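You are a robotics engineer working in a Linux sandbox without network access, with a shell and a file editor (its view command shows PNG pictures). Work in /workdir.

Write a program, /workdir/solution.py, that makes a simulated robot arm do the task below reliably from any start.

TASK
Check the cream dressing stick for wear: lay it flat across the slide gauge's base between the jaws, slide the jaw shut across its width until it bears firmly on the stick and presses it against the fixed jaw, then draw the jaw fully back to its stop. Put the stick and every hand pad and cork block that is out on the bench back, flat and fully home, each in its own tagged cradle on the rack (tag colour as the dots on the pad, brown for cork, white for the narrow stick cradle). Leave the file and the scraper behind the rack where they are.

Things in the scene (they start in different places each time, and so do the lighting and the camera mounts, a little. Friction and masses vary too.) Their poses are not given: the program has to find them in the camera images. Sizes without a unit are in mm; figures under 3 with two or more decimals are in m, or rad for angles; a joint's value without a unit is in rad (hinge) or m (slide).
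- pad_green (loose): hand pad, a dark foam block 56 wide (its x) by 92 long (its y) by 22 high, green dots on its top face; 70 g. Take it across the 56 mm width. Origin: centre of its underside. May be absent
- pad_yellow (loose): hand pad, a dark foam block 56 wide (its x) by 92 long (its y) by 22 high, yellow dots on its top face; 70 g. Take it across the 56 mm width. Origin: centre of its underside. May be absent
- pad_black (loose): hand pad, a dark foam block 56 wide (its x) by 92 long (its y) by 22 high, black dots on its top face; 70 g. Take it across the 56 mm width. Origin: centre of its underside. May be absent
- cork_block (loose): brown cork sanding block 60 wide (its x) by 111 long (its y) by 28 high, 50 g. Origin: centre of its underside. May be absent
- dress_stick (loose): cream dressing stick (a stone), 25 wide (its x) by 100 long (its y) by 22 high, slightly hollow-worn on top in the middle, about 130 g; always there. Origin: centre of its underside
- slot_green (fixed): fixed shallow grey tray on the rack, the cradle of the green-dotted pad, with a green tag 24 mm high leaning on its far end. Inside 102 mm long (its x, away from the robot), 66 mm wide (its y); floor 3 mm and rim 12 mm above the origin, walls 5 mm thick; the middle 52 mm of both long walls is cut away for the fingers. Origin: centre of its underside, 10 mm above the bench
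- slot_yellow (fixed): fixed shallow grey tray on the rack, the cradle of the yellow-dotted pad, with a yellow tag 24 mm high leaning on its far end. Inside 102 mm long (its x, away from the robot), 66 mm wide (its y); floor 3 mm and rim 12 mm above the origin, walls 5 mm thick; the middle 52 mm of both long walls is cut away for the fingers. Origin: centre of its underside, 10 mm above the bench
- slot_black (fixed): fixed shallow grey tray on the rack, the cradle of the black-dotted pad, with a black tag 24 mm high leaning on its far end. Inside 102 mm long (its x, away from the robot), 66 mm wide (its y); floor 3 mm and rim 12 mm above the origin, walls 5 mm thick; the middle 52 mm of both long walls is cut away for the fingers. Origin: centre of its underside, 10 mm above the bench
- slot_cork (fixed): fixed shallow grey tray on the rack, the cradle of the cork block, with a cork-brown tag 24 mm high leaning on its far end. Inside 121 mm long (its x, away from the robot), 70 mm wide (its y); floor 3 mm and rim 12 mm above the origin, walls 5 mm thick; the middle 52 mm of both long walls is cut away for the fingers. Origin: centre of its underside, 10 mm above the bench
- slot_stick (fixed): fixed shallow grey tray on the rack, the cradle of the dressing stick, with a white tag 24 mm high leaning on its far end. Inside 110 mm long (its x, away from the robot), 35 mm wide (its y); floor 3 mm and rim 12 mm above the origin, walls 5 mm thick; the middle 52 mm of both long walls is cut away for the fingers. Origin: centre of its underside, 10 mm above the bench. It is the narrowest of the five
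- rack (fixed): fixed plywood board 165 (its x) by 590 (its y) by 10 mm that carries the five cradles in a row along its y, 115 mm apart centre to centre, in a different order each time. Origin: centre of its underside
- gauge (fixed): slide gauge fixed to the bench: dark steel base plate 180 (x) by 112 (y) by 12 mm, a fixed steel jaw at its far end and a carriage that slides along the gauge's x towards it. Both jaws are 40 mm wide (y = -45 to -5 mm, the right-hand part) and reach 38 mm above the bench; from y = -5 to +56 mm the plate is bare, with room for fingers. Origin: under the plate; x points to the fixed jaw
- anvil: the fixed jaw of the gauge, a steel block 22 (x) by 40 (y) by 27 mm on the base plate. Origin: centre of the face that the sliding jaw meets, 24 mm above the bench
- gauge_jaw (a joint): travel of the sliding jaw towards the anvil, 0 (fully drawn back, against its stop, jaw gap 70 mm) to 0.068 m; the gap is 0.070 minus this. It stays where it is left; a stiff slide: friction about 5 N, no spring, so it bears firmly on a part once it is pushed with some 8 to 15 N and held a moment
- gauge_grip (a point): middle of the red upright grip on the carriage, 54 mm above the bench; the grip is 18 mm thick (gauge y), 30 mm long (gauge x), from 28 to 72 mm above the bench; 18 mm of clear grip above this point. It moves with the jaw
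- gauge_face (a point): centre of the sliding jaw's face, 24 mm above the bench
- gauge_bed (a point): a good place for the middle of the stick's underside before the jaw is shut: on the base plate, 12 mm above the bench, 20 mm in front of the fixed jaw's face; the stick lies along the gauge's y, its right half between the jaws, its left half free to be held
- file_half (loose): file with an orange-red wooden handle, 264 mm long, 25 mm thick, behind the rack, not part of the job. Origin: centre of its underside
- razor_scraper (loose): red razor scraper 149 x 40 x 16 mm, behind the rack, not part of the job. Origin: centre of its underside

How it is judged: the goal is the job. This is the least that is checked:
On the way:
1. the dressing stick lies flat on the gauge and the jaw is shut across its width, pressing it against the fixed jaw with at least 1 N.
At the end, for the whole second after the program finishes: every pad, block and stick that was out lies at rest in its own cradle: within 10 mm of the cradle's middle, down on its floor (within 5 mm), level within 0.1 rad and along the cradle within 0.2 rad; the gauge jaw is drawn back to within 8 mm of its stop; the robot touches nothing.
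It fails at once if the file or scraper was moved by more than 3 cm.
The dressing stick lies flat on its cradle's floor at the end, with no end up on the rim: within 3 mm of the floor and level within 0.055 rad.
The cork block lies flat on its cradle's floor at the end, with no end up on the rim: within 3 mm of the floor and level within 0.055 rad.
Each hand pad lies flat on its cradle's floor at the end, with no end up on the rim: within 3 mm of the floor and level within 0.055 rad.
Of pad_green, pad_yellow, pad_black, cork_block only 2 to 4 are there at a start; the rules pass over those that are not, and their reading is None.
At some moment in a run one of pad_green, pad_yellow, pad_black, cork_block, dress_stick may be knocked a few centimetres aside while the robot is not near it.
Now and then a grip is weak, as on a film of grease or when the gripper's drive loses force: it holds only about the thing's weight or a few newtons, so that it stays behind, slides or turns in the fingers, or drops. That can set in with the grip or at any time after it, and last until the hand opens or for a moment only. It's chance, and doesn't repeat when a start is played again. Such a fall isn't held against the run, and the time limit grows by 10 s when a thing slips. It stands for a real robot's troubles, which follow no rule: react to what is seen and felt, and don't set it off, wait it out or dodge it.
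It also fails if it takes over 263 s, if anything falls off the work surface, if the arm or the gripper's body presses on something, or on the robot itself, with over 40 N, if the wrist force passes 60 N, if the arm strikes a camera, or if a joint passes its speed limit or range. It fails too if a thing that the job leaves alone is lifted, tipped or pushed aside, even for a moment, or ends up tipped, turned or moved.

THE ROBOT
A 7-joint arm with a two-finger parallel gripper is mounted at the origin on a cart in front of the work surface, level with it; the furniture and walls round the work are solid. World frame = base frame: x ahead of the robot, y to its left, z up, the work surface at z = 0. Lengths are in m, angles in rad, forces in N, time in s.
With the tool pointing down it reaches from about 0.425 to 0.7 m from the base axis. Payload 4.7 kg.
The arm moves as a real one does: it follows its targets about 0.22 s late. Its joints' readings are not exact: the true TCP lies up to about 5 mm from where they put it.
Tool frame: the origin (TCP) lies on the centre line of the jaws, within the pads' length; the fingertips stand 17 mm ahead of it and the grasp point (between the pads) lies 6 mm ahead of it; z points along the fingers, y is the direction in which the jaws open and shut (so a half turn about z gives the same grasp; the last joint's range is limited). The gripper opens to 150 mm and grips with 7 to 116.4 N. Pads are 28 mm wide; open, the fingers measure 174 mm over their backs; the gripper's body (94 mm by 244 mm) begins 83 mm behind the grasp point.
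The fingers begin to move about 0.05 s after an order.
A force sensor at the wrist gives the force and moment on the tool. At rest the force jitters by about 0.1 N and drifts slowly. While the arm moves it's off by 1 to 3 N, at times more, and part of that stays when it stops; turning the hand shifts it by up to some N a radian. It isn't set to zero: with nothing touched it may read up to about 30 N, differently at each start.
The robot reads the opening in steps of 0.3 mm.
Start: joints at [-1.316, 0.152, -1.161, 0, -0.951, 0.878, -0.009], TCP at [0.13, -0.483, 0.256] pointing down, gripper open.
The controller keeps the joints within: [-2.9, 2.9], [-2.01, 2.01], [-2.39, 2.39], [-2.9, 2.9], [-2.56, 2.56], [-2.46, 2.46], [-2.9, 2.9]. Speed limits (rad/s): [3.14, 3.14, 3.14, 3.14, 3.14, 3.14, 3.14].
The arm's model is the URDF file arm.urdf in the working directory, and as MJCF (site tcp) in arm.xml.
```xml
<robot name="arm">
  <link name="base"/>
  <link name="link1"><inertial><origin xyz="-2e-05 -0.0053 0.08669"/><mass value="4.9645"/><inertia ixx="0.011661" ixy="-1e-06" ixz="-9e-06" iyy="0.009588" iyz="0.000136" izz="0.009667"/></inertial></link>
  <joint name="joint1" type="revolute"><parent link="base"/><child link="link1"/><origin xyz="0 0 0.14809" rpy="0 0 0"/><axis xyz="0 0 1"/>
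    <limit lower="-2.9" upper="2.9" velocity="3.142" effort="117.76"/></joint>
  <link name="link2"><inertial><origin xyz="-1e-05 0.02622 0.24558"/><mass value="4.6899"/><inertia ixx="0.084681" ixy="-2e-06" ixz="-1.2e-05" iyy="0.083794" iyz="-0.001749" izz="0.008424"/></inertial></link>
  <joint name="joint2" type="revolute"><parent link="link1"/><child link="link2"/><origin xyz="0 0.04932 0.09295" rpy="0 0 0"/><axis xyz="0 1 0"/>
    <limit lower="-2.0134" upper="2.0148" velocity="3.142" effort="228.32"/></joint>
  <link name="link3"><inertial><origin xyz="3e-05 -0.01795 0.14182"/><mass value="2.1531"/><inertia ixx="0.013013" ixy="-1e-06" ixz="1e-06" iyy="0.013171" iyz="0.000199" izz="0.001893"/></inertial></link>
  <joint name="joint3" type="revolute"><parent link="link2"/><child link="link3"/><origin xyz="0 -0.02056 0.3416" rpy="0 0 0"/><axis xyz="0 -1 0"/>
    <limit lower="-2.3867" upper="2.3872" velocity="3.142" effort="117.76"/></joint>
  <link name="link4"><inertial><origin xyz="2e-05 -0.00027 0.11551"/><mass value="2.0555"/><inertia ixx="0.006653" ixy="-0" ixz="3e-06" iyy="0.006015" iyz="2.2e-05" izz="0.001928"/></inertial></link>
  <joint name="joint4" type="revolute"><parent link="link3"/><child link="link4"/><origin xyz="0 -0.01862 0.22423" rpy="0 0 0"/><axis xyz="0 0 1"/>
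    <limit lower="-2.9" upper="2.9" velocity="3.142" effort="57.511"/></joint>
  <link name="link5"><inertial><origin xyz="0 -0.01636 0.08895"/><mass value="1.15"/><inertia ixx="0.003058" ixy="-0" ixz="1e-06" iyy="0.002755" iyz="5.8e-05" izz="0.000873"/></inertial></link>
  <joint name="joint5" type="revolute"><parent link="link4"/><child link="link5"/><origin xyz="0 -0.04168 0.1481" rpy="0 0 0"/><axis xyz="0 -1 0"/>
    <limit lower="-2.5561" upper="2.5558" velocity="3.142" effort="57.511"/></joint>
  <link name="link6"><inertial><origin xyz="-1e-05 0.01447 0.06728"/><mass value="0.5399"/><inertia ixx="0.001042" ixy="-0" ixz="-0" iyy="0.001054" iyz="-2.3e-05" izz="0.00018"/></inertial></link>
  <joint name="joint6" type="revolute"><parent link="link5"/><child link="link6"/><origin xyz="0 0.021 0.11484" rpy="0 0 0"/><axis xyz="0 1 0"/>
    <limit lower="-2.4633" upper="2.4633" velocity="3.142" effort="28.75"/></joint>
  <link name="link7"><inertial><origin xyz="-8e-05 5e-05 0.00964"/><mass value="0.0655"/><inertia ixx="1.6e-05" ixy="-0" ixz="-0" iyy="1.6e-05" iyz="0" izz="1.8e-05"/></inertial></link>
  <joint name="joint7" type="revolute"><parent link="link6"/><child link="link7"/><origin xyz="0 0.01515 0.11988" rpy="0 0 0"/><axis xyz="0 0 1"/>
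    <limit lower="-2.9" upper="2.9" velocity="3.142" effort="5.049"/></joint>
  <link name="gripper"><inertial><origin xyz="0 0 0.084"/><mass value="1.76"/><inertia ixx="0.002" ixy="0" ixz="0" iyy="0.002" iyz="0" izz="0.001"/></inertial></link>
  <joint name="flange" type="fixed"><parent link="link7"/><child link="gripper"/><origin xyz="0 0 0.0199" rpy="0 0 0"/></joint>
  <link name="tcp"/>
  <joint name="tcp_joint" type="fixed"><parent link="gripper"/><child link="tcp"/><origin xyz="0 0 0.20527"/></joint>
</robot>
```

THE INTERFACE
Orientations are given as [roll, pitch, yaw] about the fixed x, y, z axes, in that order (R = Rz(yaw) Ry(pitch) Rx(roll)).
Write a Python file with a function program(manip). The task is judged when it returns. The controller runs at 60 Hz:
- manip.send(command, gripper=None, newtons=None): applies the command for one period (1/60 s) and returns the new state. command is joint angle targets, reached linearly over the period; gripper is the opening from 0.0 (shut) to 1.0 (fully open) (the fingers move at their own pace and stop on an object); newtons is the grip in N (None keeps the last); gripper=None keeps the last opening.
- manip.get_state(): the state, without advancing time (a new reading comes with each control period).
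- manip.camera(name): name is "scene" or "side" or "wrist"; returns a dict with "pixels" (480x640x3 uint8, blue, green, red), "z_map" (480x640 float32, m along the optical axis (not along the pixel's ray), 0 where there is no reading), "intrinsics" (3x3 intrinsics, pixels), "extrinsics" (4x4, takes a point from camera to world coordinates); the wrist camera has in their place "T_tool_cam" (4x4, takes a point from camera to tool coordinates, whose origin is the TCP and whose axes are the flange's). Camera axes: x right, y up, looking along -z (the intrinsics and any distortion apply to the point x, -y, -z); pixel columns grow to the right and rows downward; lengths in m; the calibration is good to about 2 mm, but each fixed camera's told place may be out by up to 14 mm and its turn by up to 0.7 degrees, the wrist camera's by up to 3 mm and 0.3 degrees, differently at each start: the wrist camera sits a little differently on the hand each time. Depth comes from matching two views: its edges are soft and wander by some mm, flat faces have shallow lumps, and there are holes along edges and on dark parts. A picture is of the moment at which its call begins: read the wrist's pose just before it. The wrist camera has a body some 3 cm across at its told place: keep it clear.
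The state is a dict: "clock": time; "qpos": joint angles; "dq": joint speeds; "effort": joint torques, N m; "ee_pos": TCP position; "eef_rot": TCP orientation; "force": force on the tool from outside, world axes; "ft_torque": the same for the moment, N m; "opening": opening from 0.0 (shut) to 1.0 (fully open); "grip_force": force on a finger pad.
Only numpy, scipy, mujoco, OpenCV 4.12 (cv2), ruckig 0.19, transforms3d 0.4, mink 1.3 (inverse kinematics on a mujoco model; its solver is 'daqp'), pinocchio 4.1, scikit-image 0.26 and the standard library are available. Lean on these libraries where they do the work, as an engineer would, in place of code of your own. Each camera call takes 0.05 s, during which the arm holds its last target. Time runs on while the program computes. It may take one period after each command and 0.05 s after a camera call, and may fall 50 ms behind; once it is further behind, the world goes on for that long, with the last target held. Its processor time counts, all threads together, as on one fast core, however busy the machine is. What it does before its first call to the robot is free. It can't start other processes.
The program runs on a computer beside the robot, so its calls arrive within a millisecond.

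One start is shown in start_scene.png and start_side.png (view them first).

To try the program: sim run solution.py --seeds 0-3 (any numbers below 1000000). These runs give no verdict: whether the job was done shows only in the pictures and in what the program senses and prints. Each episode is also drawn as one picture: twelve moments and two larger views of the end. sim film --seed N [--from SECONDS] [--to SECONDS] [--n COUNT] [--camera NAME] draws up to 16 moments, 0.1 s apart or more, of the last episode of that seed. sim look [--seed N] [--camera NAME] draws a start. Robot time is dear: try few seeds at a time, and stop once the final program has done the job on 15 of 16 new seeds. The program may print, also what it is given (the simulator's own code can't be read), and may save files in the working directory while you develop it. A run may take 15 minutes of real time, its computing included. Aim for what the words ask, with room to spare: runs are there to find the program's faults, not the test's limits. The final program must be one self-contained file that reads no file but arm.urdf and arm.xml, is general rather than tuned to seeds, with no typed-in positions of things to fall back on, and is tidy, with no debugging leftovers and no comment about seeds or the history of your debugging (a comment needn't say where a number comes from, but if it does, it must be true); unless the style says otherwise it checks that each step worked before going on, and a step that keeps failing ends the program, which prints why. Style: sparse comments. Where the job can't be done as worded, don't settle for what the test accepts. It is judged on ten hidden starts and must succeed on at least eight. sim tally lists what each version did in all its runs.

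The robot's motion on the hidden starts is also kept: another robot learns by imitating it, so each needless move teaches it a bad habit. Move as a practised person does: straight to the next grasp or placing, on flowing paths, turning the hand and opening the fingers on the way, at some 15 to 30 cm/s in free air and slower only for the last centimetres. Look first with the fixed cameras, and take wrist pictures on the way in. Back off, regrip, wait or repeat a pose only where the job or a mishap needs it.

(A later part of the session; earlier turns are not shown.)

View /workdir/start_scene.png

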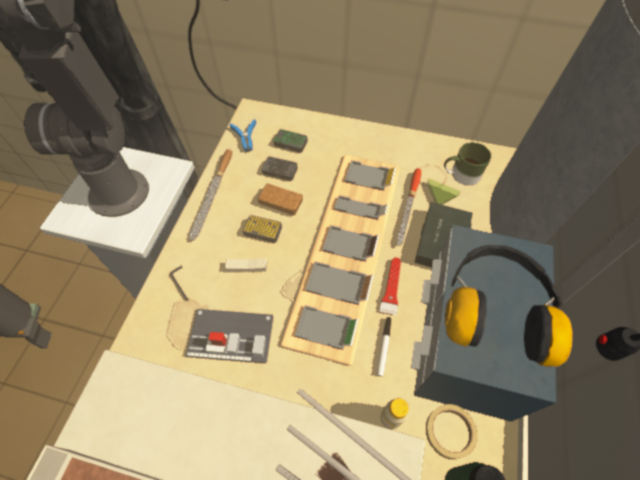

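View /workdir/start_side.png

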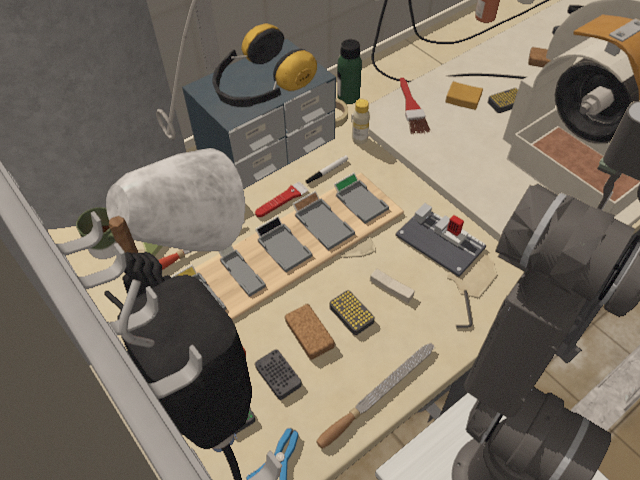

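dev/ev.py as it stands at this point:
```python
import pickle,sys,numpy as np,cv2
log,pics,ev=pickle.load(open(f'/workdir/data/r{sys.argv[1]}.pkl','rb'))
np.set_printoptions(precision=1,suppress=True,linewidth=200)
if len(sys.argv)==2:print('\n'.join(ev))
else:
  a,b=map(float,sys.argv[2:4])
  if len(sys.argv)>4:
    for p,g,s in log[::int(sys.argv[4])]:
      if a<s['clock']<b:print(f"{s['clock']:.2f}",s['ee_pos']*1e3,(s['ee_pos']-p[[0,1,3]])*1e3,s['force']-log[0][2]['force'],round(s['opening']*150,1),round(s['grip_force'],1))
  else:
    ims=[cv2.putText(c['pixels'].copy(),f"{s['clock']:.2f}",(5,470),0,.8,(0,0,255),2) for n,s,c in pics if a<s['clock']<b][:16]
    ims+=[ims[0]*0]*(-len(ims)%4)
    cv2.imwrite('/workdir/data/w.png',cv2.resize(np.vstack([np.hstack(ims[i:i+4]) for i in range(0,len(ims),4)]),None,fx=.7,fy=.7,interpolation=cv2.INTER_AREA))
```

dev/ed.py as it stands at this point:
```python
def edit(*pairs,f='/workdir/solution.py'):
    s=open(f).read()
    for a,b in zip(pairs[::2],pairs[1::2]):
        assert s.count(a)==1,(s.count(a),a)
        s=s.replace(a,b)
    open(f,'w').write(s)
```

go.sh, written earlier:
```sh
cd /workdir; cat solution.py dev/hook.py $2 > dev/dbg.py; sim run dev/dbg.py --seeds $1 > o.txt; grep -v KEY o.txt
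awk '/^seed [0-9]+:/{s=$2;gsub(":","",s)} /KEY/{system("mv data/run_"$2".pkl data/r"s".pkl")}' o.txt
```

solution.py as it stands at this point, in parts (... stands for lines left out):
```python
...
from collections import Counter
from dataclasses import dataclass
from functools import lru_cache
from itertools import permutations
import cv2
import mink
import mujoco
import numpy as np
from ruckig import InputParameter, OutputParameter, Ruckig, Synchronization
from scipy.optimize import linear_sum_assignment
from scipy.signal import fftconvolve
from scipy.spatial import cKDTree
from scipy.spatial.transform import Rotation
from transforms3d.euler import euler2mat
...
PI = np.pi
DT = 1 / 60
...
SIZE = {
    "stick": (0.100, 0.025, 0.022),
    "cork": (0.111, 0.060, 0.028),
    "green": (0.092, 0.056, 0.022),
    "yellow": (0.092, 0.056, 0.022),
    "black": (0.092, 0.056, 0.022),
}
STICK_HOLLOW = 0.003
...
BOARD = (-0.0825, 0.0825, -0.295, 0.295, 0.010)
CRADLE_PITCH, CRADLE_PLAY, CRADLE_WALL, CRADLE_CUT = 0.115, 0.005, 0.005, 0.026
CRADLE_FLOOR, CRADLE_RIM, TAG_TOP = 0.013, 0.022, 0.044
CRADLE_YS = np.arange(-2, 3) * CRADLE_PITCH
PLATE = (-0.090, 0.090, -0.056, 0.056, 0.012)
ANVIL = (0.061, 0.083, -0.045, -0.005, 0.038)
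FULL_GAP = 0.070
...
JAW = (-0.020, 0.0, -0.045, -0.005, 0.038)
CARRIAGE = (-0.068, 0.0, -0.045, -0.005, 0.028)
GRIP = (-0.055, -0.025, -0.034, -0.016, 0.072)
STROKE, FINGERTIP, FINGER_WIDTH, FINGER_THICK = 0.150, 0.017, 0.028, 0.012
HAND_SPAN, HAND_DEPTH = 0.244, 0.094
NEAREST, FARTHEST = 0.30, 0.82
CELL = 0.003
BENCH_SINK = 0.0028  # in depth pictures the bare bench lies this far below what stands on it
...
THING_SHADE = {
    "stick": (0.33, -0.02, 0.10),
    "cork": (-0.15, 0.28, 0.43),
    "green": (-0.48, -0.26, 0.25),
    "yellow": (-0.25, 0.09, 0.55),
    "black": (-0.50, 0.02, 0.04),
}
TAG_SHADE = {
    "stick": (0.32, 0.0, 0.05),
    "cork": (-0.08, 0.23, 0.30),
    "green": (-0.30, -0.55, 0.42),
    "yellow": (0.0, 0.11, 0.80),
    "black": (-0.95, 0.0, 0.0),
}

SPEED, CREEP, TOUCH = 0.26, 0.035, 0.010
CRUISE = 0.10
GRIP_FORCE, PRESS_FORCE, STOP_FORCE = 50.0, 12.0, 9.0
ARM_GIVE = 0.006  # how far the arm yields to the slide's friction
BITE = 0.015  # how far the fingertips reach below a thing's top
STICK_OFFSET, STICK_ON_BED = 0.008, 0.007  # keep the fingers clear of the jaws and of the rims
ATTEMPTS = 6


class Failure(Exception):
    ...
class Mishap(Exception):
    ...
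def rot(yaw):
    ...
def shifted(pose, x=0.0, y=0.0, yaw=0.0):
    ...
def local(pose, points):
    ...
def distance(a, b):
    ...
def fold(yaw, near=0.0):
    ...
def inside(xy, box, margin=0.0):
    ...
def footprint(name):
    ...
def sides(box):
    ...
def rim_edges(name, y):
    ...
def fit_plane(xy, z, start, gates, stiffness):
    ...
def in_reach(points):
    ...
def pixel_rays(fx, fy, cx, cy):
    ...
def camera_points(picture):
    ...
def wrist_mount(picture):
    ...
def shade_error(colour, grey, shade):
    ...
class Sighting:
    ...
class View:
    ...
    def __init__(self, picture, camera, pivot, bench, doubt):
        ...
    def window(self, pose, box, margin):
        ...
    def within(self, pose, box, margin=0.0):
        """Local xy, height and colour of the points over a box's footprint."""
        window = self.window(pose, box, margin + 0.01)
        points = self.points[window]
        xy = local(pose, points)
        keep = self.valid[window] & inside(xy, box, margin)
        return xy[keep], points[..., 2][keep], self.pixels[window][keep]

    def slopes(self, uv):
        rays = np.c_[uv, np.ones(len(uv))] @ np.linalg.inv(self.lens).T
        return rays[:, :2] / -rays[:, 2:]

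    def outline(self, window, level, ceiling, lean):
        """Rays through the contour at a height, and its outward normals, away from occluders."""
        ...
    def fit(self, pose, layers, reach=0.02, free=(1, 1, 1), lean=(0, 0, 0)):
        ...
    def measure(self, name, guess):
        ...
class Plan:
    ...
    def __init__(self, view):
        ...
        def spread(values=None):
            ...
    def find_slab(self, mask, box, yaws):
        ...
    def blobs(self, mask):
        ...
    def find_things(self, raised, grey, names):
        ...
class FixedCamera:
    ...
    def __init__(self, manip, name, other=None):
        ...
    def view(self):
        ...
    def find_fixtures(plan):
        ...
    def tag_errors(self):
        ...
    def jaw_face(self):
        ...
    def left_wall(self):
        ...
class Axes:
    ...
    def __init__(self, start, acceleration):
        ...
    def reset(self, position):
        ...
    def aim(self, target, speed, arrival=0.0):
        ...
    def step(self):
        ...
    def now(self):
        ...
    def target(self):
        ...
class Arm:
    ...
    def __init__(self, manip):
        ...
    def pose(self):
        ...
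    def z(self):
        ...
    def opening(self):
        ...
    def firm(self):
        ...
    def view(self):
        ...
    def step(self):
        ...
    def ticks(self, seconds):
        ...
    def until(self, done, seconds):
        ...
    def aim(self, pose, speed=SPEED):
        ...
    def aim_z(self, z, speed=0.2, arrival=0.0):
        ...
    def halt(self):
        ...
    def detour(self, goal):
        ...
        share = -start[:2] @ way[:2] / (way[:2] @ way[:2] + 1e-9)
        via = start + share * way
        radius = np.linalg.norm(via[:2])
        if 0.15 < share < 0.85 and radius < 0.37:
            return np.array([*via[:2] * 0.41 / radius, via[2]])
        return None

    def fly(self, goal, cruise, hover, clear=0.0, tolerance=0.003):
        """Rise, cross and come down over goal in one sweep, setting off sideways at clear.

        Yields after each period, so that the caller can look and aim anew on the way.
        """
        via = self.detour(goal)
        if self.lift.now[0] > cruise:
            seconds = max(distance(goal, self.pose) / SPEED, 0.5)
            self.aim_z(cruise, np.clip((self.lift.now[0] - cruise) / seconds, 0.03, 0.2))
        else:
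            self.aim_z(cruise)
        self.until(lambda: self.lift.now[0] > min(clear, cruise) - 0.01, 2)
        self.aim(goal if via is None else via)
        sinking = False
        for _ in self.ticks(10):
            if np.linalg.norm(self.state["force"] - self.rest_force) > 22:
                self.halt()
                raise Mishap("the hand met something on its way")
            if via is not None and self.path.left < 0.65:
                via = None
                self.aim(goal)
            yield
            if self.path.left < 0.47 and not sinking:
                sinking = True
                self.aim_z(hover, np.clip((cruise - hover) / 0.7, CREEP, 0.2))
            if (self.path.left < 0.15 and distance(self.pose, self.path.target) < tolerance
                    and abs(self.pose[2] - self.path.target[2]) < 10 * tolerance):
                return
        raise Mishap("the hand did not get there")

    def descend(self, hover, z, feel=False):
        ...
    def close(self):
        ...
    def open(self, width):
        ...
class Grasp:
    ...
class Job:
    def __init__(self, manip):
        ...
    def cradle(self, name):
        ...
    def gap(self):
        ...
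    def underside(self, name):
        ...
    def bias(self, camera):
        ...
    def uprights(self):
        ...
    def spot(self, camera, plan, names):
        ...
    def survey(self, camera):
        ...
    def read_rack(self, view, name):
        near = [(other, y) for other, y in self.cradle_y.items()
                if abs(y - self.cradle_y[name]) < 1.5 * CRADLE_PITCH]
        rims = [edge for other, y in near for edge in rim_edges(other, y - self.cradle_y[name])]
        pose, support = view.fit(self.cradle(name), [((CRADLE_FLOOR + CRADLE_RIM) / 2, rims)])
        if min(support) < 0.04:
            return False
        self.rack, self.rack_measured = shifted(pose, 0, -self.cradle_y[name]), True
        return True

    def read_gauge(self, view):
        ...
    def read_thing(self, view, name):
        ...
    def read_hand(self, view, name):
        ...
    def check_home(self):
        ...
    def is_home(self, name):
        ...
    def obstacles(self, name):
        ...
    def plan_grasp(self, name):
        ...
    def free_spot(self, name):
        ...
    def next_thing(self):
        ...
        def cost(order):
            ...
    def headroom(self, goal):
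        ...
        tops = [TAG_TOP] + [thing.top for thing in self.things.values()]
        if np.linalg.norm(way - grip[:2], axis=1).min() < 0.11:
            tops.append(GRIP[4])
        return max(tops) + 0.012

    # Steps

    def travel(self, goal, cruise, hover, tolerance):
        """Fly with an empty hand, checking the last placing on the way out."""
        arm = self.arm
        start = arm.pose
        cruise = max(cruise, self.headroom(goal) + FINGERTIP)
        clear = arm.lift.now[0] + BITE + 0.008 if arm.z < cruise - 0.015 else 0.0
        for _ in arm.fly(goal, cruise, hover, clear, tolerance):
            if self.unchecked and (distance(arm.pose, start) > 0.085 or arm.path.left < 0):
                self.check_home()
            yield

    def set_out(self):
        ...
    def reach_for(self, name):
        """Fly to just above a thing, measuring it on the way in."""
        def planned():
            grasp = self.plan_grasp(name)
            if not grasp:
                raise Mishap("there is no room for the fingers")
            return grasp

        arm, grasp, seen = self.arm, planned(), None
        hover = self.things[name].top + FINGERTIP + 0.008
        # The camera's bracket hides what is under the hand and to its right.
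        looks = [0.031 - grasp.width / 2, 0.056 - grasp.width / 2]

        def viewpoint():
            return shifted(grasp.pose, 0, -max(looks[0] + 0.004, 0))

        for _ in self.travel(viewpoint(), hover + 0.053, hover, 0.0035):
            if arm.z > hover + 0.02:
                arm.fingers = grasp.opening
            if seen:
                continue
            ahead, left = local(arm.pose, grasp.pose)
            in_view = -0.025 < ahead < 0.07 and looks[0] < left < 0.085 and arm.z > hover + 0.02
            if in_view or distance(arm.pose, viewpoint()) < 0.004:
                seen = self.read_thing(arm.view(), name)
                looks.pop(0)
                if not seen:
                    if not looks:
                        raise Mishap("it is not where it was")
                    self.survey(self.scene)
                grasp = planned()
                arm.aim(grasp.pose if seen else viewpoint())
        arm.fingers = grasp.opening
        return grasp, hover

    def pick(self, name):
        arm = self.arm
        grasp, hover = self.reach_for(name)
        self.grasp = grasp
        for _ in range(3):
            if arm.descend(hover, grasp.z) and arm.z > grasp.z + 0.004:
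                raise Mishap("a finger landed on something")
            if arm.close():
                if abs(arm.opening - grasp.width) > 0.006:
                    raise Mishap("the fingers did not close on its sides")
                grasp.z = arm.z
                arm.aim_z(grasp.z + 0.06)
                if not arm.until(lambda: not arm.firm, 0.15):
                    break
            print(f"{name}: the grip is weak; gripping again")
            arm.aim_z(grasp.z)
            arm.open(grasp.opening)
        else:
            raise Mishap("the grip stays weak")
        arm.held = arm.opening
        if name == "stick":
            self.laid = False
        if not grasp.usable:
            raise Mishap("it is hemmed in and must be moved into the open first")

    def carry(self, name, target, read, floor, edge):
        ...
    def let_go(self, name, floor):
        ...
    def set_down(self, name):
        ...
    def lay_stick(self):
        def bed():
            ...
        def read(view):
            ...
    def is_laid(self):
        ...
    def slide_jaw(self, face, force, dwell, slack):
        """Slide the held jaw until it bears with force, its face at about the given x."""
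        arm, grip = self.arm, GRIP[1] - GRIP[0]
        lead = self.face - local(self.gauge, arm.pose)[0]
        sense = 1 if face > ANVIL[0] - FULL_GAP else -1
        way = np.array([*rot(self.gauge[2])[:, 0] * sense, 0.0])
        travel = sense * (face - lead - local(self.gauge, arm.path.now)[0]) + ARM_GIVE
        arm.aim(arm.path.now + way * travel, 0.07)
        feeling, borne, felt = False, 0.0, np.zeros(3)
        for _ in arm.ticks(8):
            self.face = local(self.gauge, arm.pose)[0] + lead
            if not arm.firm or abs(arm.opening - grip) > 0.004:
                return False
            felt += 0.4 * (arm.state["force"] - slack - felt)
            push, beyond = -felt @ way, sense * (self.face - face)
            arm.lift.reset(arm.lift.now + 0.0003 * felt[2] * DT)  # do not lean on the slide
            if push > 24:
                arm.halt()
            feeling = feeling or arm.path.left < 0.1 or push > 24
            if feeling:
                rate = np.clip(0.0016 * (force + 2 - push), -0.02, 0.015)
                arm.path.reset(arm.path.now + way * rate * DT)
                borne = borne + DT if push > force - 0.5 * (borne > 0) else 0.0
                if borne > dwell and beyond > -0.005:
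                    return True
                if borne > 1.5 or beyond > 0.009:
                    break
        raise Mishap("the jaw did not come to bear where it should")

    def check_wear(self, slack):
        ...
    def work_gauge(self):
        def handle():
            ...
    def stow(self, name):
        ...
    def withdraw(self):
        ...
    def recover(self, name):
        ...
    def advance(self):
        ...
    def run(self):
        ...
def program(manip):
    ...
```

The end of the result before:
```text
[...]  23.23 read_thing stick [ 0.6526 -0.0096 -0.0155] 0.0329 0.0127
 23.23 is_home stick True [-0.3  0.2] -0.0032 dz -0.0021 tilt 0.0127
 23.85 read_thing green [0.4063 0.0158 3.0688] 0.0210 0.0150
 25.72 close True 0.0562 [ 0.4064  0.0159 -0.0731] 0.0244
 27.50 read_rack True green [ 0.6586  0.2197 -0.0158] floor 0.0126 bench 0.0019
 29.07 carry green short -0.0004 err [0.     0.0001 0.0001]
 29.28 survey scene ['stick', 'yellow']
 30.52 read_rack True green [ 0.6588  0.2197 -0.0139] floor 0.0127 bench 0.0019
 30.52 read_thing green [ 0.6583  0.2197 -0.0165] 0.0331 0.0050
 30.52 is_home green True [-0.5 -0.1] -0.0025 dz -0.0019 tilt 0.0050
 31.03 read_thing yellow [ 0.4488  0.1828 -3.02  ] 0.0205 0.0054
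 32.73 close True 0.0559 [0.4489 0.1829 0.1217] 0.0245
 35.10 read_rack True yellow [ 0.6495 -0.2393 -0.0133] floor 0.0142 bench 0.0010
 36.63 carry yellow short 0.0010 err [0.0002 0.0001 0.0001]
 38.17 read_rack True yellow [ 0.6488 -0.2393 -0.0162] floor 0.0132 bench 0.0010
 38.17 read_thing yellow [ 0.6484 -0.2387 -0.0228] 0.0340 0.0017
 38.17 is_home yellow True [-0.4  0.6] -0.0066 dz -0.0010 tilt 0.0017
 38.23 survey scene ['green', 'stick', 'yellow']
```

```bash
cd /workdir; cat > dev/plot.py <<'E'
import pickle,sys,numpy as np,cv2
rows=[]
for sd in sys.argv[1:]:
    log,pics,ev=pickle.load(open(f'/workdir/data/r{sd}.pkl','rb'))
    t=np.array([s['clock'] for _,_,s in log]);p=np.array([s['ee_pos'] for _,_,s in log]);f=np.array([s['force'] for _,_,s in log]);f-=np.median(f,0)
    v=np.r_[0,np.linalg.norm(np.diff(p,axis=0),axis=1)/np.diff(t)];im=np.full((420,2000,3),255,'u1');k=1680/t[-1]
    for y,c in((v*1000,(0,0,0)),(p[:,2]*2000,(255,0,0)),(np.linalg.norm(f,axis=1)*8,(0,0,255)),(np.array([s['grip_force'] for _,_,s in log])+350,(0,150,0))):
        cv2.polylines(im,[np.int32(np.c_[t*k,410-y])],False,c,1,cv2.LINE_AA)
    for x in range(0,int(t[-1]),5):cv2.putText(im,str(x),(int(x*k),80),0,.5,(0,0,0))
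    cv2.polylines(im,[np.int32(np.c_[1650+p[:,0]*480,170-p[:,1]*480])],False,(0,0,0),1,cv2.LINE_AA)
    rows.append(im)
cv2.imwrite('/workdir/data/p.png',np.vstack(rows))
E
python3 dev/plot.py 0 2 6; python3 dev/ev.py 6 11.7 15.8 5
```

View /workdir/data/p.png

View /workdir/pics/film_15_2.png

```text
11.78 [ 419.5 -340.4   70. ] [0.3 0.3 0.5] [ 0.5 -0.7  2.8] 29.6 50.0
11.87 [ 419.5 -340.4   70. ] [0.2 0.3 0.5] [ 0.4 -0.7  3. ] 29.6 50.0
11.95 [ 419.5 -340.4   70. ] [-0.9  0.3  0.4] [ 0.4 -0.7  3.7] 29.6 50.0
12.03 [ 419.5 -340.4   70. ] [-4.3  0.4  0.3] [-0.6 -0.1  7. ] 29.6 50.0
12.12 [ 419.5 -340.5   69.9] [-9.1  0.5  0. ] [-3.8  2.1 19.3] 29.6 50.0
12.20 [ 420.  -340.5   69.8] [-12.9   0.6  -0.5] [-5.   5.1 25.5] 29.6 50.0
12.28 [ 423.1 -340.7   69.8] [-12.    0.5  -1.1] [-4.7  4.1 23.5] 29.6 50.0
12.37 [ 426.8 -340.8   69.9] [-9.5  0.5 -1.6] [-4.6  2.1 21.8] 29.6 50.0
12.45 [ 428.8 -340.8   69.9] [-8.6  0.4 -2.1] [-6.2  2.6 20.1] 29.6 50.0
12.53 [ 429.1 -340.9   69.9] [-9.3  0.4 -2.6] [-7.1  5.5 20.9] 29.6 50.0
12.62 [ 429.1 -340.9   69.8] [-10.1   0.4  -3.1] [-8.1  4.6 19.4] 29.6 50.0
12.70 [ 429.2 -340.9   69.8] [-10.6   0.4  -3.5] [-10.7   4.5  19. ] 29.6 50.1
12.78 [ 429.2 -340.9   69.8] [-11.    0.4  -4. ] [-11.1   4.8  17.2] 29.6 50.1
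12.87 [ 429.2 -341.    69.8] [-11.3   0.4  -4.4] [-11.8   5.2  15.4] 29.6 50.1
12.95 [ 429.3 -341.    69.8] [-11.5   0.4  -4.8] [-11.8   5.2  15.2] 29.6 50.2
13.03 [ 429.3 -341.    69.9] [-11.7   0.4  -5.1] [-12.3   5.3  13.4] 29.6 50.2
13.12 [ 429.3 -341.    69.8] [-11.9   0.4  -5.4] [-11.6   4.8  12.5] 29.6 50.2
13.20 [ 429.3 -341.    69.9] [-12.1   0.4  -5.7] [-11.9   5.2  10.9] 29.6 50.2
13.28 [ 429.3 -341.    69.9] [-12.3   0.4  -5.9] [-12.    5.   10.1] 29.6 50.2
13.37 [ 429.3 -341.    69.9] [-12.4   0.4  -6.1] [-12.2   5.    9.3] 29.6 50.2
13.45 [ 429.3 -341.    69.9] [-11.6   0.4  -6.3] [-12.3   5.    8.3] 29.6 50.2
13.53 [ 429.3 -341.    69.9] [-8.5  0.3 -6.4] [-12.1   5.2   7.9] 29.6 50.2
13.62 [ 429.3 -341.    69.9] [-3.2  0.1 -6.6] [-12.3   5.    8. ] 29.6 50.2
13.70 [ 429.3 -341.    70. ] [ 2.6 -0.  -6.7] [-9.5  3.7  0.3] 29.6 50.2
13.78 [ 429.2 -340.9   69.9] [ 8.3 -0.2 -6.7] [-2.7  0.7 -4.7] 29.6 50.0
13.87 [ 429.1 -340.8   70. ] [14.  -0.3 -6.5] [  1.8  -3.3 -11.2] 29.6 50.0
13.95 [ 428.2 -340.6   70.2] [19.  -0.2 -6. ] [  6.5  -7.2 -21.1] 29.6 50.1
14.03 [ 422.8 -340.4   70.2] [19.4 -0.2 -5.3] [  6.2  -6.6 -22.7] 29.6 50.0
14.12 [ 416.1 -340.1   70.2] [18.5 -0.1 -4.8] [  4.6  -3.9 -20. ] 29.6 50.0
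14.20 [ 410.6 -339.9   70.2] [18.9 -0.1 -4.3] [  5.9  -3.8 -19. ] 29.6 50.0
14.28 [ 405.3 -339.7   70.2] [19.3 -0.1 -3.8] [  5.3  -4.2 -17.9] 29.6 50.1
14.37 [ 399.8 -339.5   70.1] [18.7 -0.  -3.3] [  5.6  -4.4 -15.8] 29.6 50.1
14.45 [ 394.4 -339.3   70.1] [15.7  0.1 -2.9] [  5.   -2.5 -15.4] 29.6 50.1
14.53 [ 389.8 -339.1   70.1] [11.8  0.3 -2.6] [  5.1  -3.3 -13. ] 29.6 50.1
14.62 [ 386.8 -339.    70.1] [ 9.6  0.4 -2.2] [  5.2  -2.5 -11.8] 29.6 50.1
14.70 [ 384.9 -339.    70. ] [ 8.6  0.4 -1.9] [ 5.9 -2.4 -9.5] 29.6 50.1
14.78 [ 383.9 -338.9   70. ] [ 8.3  0.4 -1.7] [ 7.  -0.9 -9.2] 29.6 50.1
14.87 [ 383.8 -338.9   70. ] [ 8.8  0.4 -1.5] [10.1 -0.4 -8.5] 29.6 50.2
14.95 [ 383.8 -338.9   70. ] [ 9.   0.4 -1.2] [11.2  0.1 -7.8] 29.6 50.2
15.03 [ 383.8 -338.9   70. ] [-0.  0. -0.] [12.9  0.5 -7.7] 29.6 50.2
15.12 [ 383.8 -338.9   70. ] [-0.  0. -0.] [11.8 -0.2 -7.5] 29.6 50.2
15.20 [ 383.9 -338.9   69.9] [ 0.1  0.1 -0.1] [ 5.  -2.   3.7] 29.6 50.2
15.28 [ 383.9 -338.9   69.9] [ 0.1  0.1 -0.1] [ 2.5 -1.6  6.2] 29.6 50.1
15.37 [ 383.1 -338.    68.7] [-0.7  1.  -1.3] [ 0.5 -0.5  0.3] 40.2 0.0
15.45 [ 381.6 -336.6   68.7] [-2.2  2.4 -1.4] [-0.1 -0.5  0.7] 46.8 0.0
15.53 [ 381.5 -336.4   69.2] [-2.3  2.5 -2.2] [ 0.4 -0.7  0.8] 47.9 0.0
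15.62 [ 382.3 -337.2   69.8] [-1.5  1.8 -6.1] [ 0.3 -0.5  0.6] 47.9 0.0
15.70 [ 383.1 -337.9   71.3] [ -0.7   1.  -12.7] [0.  0.  0.7] 47.9 0.0
15.78 [ 384.1 -338.7   74. ] [  0.    0.  -19.6] [ 0.4 -1.1  0.3] 47.9 0.0
```

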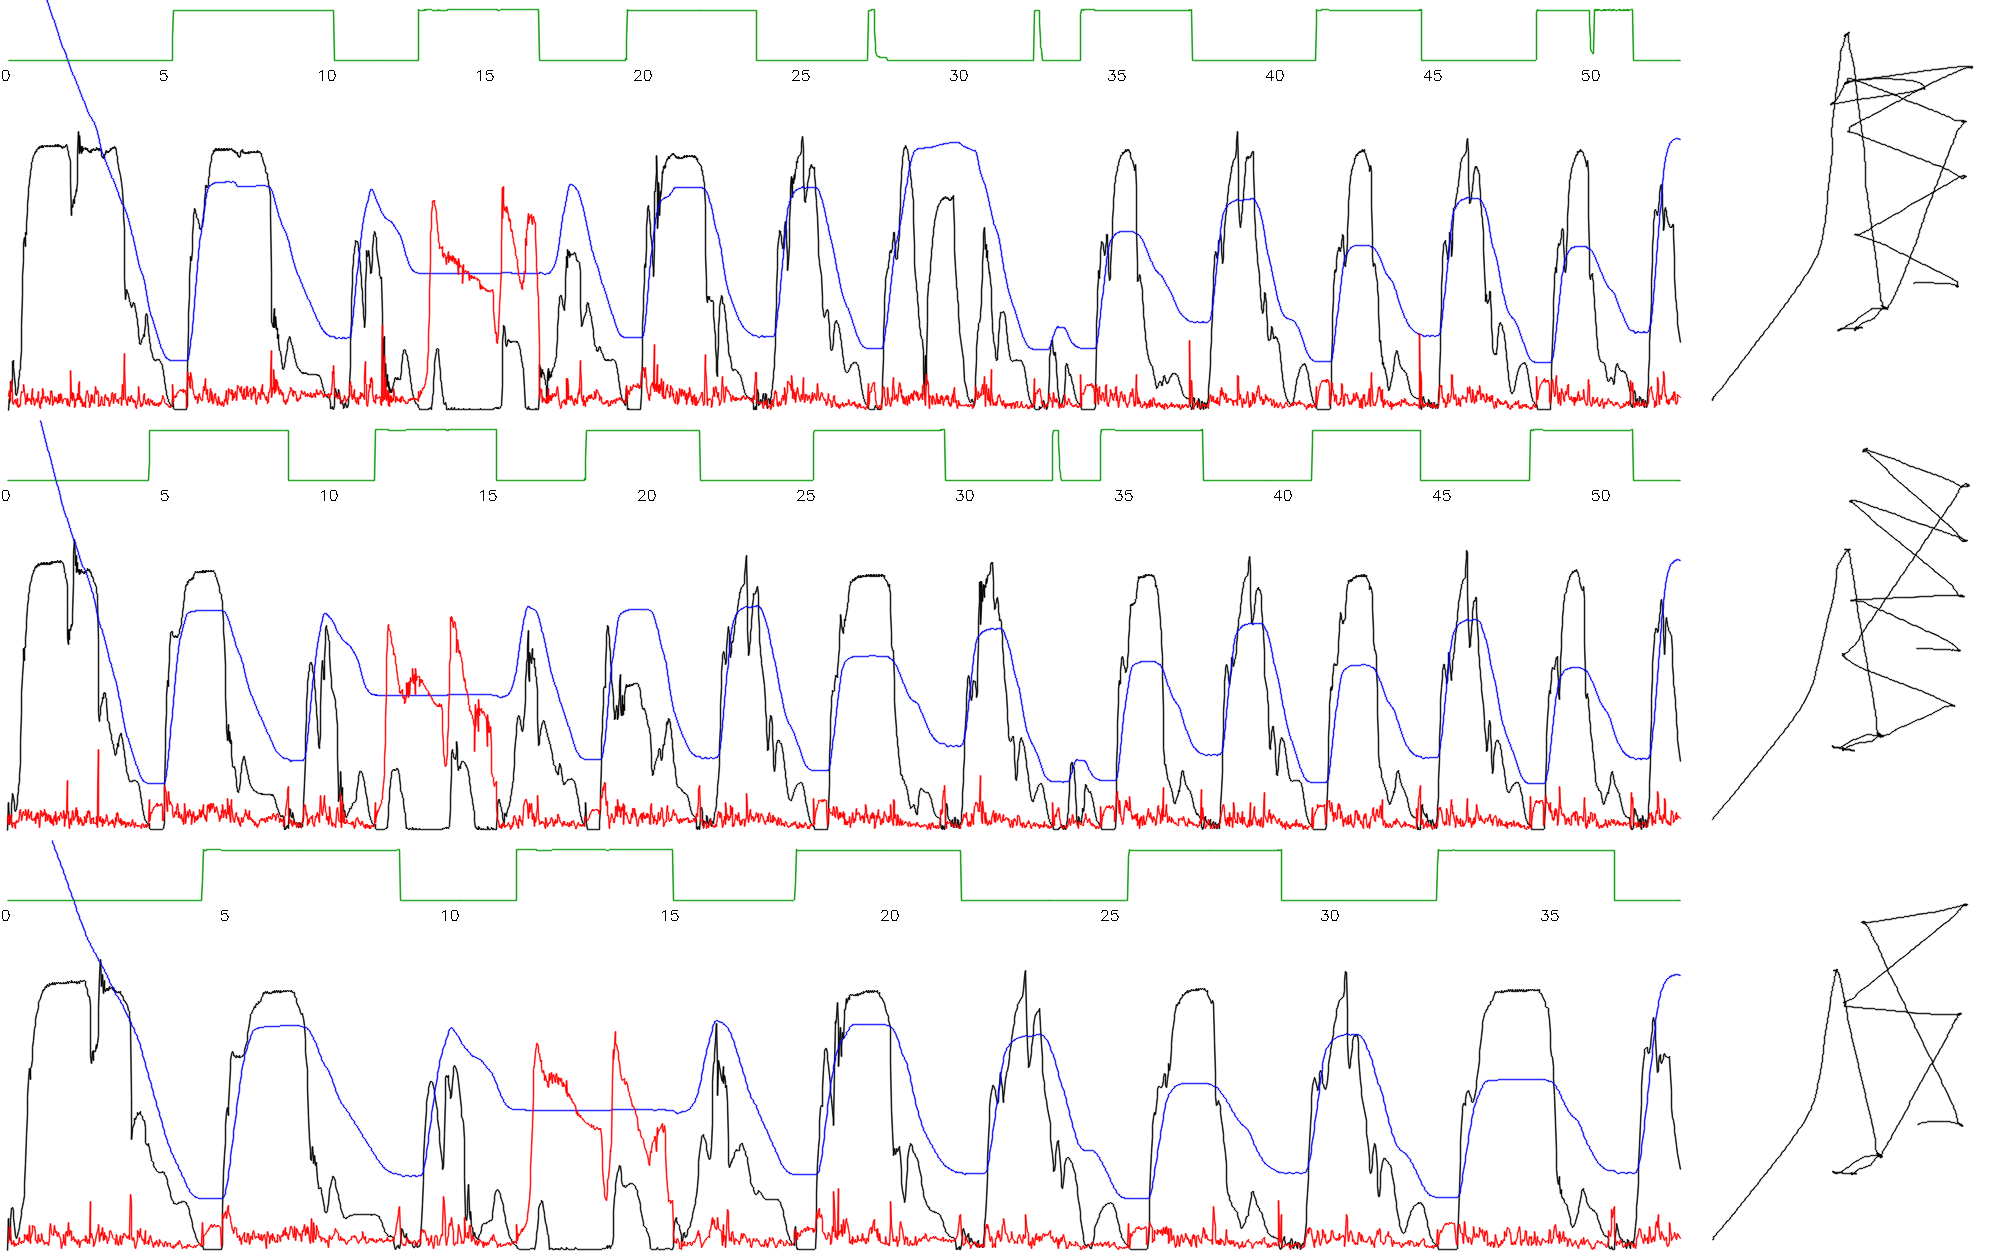

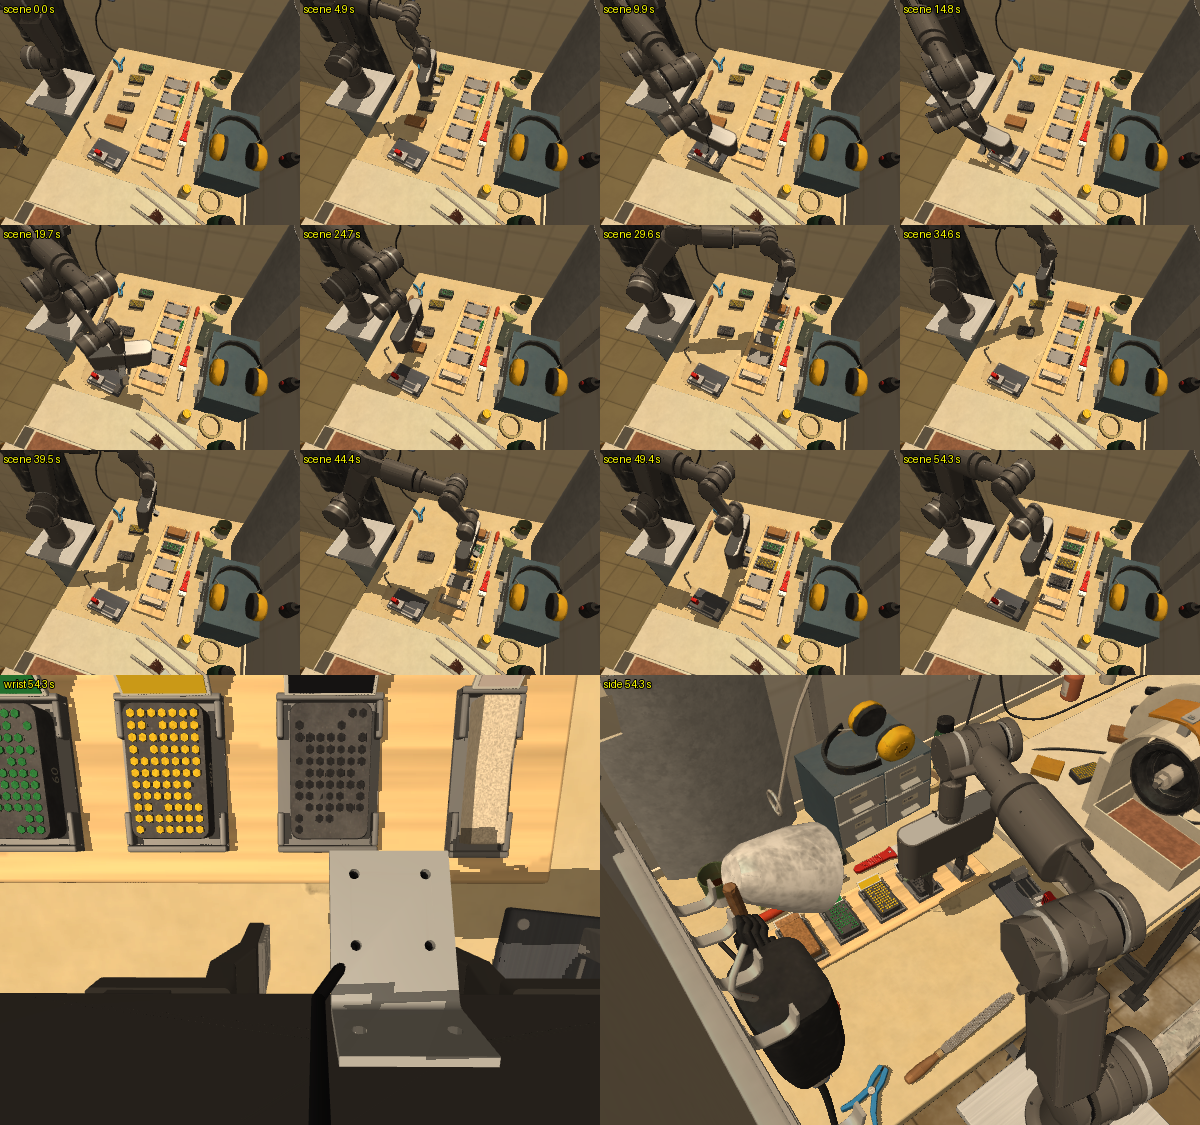

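```bash
cd /workdir; python3 - <<'E'
import sys;sys.path.insert(0,'dev')
from ed import edit
edit("0.0003 * felt[2]","0.0006 * felt[2]","ARM_GIVE = 0.006","ARM_GIVE = 0.005",
'''                if not arm.until(lambda: not arm.firm, 0.15):
                    break
''','''                arm.until(lambda: not arm.firm or arm.z > grasp.z + 0.001, 0.4)
                if arm.firm:
                    break
''',
"            arm.aim_z(grasp.z)\n","            arm.aim_z(grasp.z, CREEP)\n",
"arm.aim_z(grasp.z + 0.06)","arm.aim_z(grasp.z + TAG_TOP + 0.012)",
"clear=0.0, tolerance=0.003):","clear=0.0, tolerance=0.003, ready=lambda: True):",
'''            if (self.path.left < 0.15 and distance(self.pose, self.path.target) < tolerance
''','''            if (ready() and self.path.left < 60 * tolerance
                    and distance(self.pose, self.path.target) < tolerance
''',
"def travel(self, goal, cruise, hover, tolerance):","def travel(self, goal, cruise, hover, tolerance, ready=lambda: True):",
"arm.fly(goal, cruise, hover, clear, tolerance):","arm.fly(goal, cruise, hover, clear, tolerance, ready):",
'''        for _ in self.travel(viewpoint(), hover + 0.053, hover, 0.0035):
''','''        tolerance = 0.27 * (grasp.opening - grasp.width)
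        for _ in self.travel(viewpoint(), hover + 0.053, hover, tolerance, lambda: seen):
''',
'''    def slopes(self''','''    def rebase(self, pose, box):
        """Take the heights from a known flat face, for where little of the bench shows."""
        error = self.within(pose, box)[1] - box[4]
        error = error[abs(error) < 0.006]
        if len(error) > 200:
            shift = np.median(error)
            self.points[..., 2] -= shift
            self.eye[2] -= shift
            self.bench += shift

    def slopes(self''',
'''        near = [(other''','''        view.rebase(self.cradle(name), (BOARD[0] + 0.004, BOARD[0] + 0.014, -0.15, 0.15, BOARD[4]))
        self.arm.bench = view.bench
        near = [(other''')
E
cat > dev/inj.py <<'E'
_S={'done':set(),'until':0,'at':None}
def _inject(j,st,g,n):
    a=j.arm;key=(j.current,j.drawn_back);t=st['clock']
    if 'rng' not in _S:_S['rng']=np.random.default_rng(int(abs(j.scene.rack[1])*1e7))
    if a.held and key not in _S['done']:
        goal=j.cradle(j.current) if j.drawn_back else shifted(j.gauge,.04,.015)
        if _S['at'] is None:_S['at']=.02+_S['rng'].uniform(0,.7)*distance(a.pose,goal)
        if distance(a.pose,goal)<_S['at']:
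            _S['done'].add(key);_S['until']=t+.2;_S['at']=None;print('  inject',key,round(t,1),a.pose.round(3))
    return ((a.held+.004)/STROKE if t<_S['until'] and a.held else g),n
E
bash dev/go.sh 3,7,9 dev/inj.py
```

```text
seed 3: ran (27.19 s, 0.28 s of it while the program computed)
  peaks (forces smoothed over 0.04 s; joint_speed as a share of its limit): {'wrist_N': 25.26, 'joint_speed': 0.42}
  printed:
      inject ('stick', False) 6.4 [ 0.456 -0.216 -1.204]
    stick: it slipped out of the fingers (6.7 s)
    stick: a finger landed on something (10.6 s)
    stick: a finger landed on something (13.6 s)
    stick: a finger landed on something (16.6 s)
    stick: a finger landed on something (19.7 s)
    stick: a finger landed on something (22.7 s)
    stick: a finger landed on something (25.7 s)
    Stopped: stick: too many mishaps, the last: a finger landed on something
seed 7: ran (39.88 s, 0.08 s of it while the program computed)
  peaks (forces smoothed over 0.04 s; joint_speed as a share of its limit): {'wrist_N': 33.35, 'joint_speed': 0.37}
  printed:
      inject ('stick', False) 8.3 [ 0.456 -0.184 -1.247]
    stick: it turned or slid in the fingers (8.4 s)
    stick: it slipped out of the fingers (8.6 s)
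    stick: the grip is weak; gripping again
      inject ('stick', True) 30.2 [ 0.526 -0.238 -1.141]
    stick: it slipped out of the fingers (30.5 s)
    stick: the fingers did not close on its sides (34.8 s)
    Stopped: stick: it is nowhere to be seen lying flat
seed 9: stopped at 107.28 s: the program stopped with an error, or used up its computing time (107.28 s, 0.05 s of it while the program computed)
  peaks (forces smoothed over 0.04 s; joint_speed as a share of its limit): {'wrist_N': 26.25, 'joint_speed': 0.3}
  printed:
    Traceback (most recent call last):
      File "/workdir/dev/dbg.py", line 1226, in program
    OSError: [Errno 27] File too large
      inject ('stick', False) 7.0 [ 0.436 -0.066 -0.956]
    stick: it slipped out of the fingers (7.4 s)
      inject ('stick', True) 27.9 [ 0.635 -0.021 -0.02 ]
    stick: it slipped out of the fingers (28.3 s)
      inject ('yellow', True) 39.4 [ 0.594 -0.178 -0.009]
    yellow: it slipped out of the fingers (39.7 s)
      inject ('black', True) 50.9 [ 0.498 -0.04   0.065]
    black: it slipped out of the fingers (51.2 s)
    stick: it does not lie flat in its cradle (64.9 s)
      inject ('cork', True) 71.3 [ 0.549  0.25  -0.002]
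    cork: it turned or slid in the fingers (71.4 s)
    cork: it slipped out of the fingers (71.6 s)
    cork: it turned or slid in the fingers (76.2 s)
      inject ('green', True) 96.8 [ 0.498  0.006 -0.044]
    green: it slipped out of the fingers (97.1 s)
    green: the grip is weak; gripping again
    Done: stick gauged, jaw drawn back; in their cradles: black, cork, green, stick, yellow
seed 3 drawn, picture: /workdir/pics/film_18_3.png
seed 7 drawn, picture: /workdir/pics/film_18_7.png
seed 9 drawn, picture: /workdir/pics/film_18_9.png
3 run
mv: cannot stat 'data/run_.pkl': No such file or directory
```

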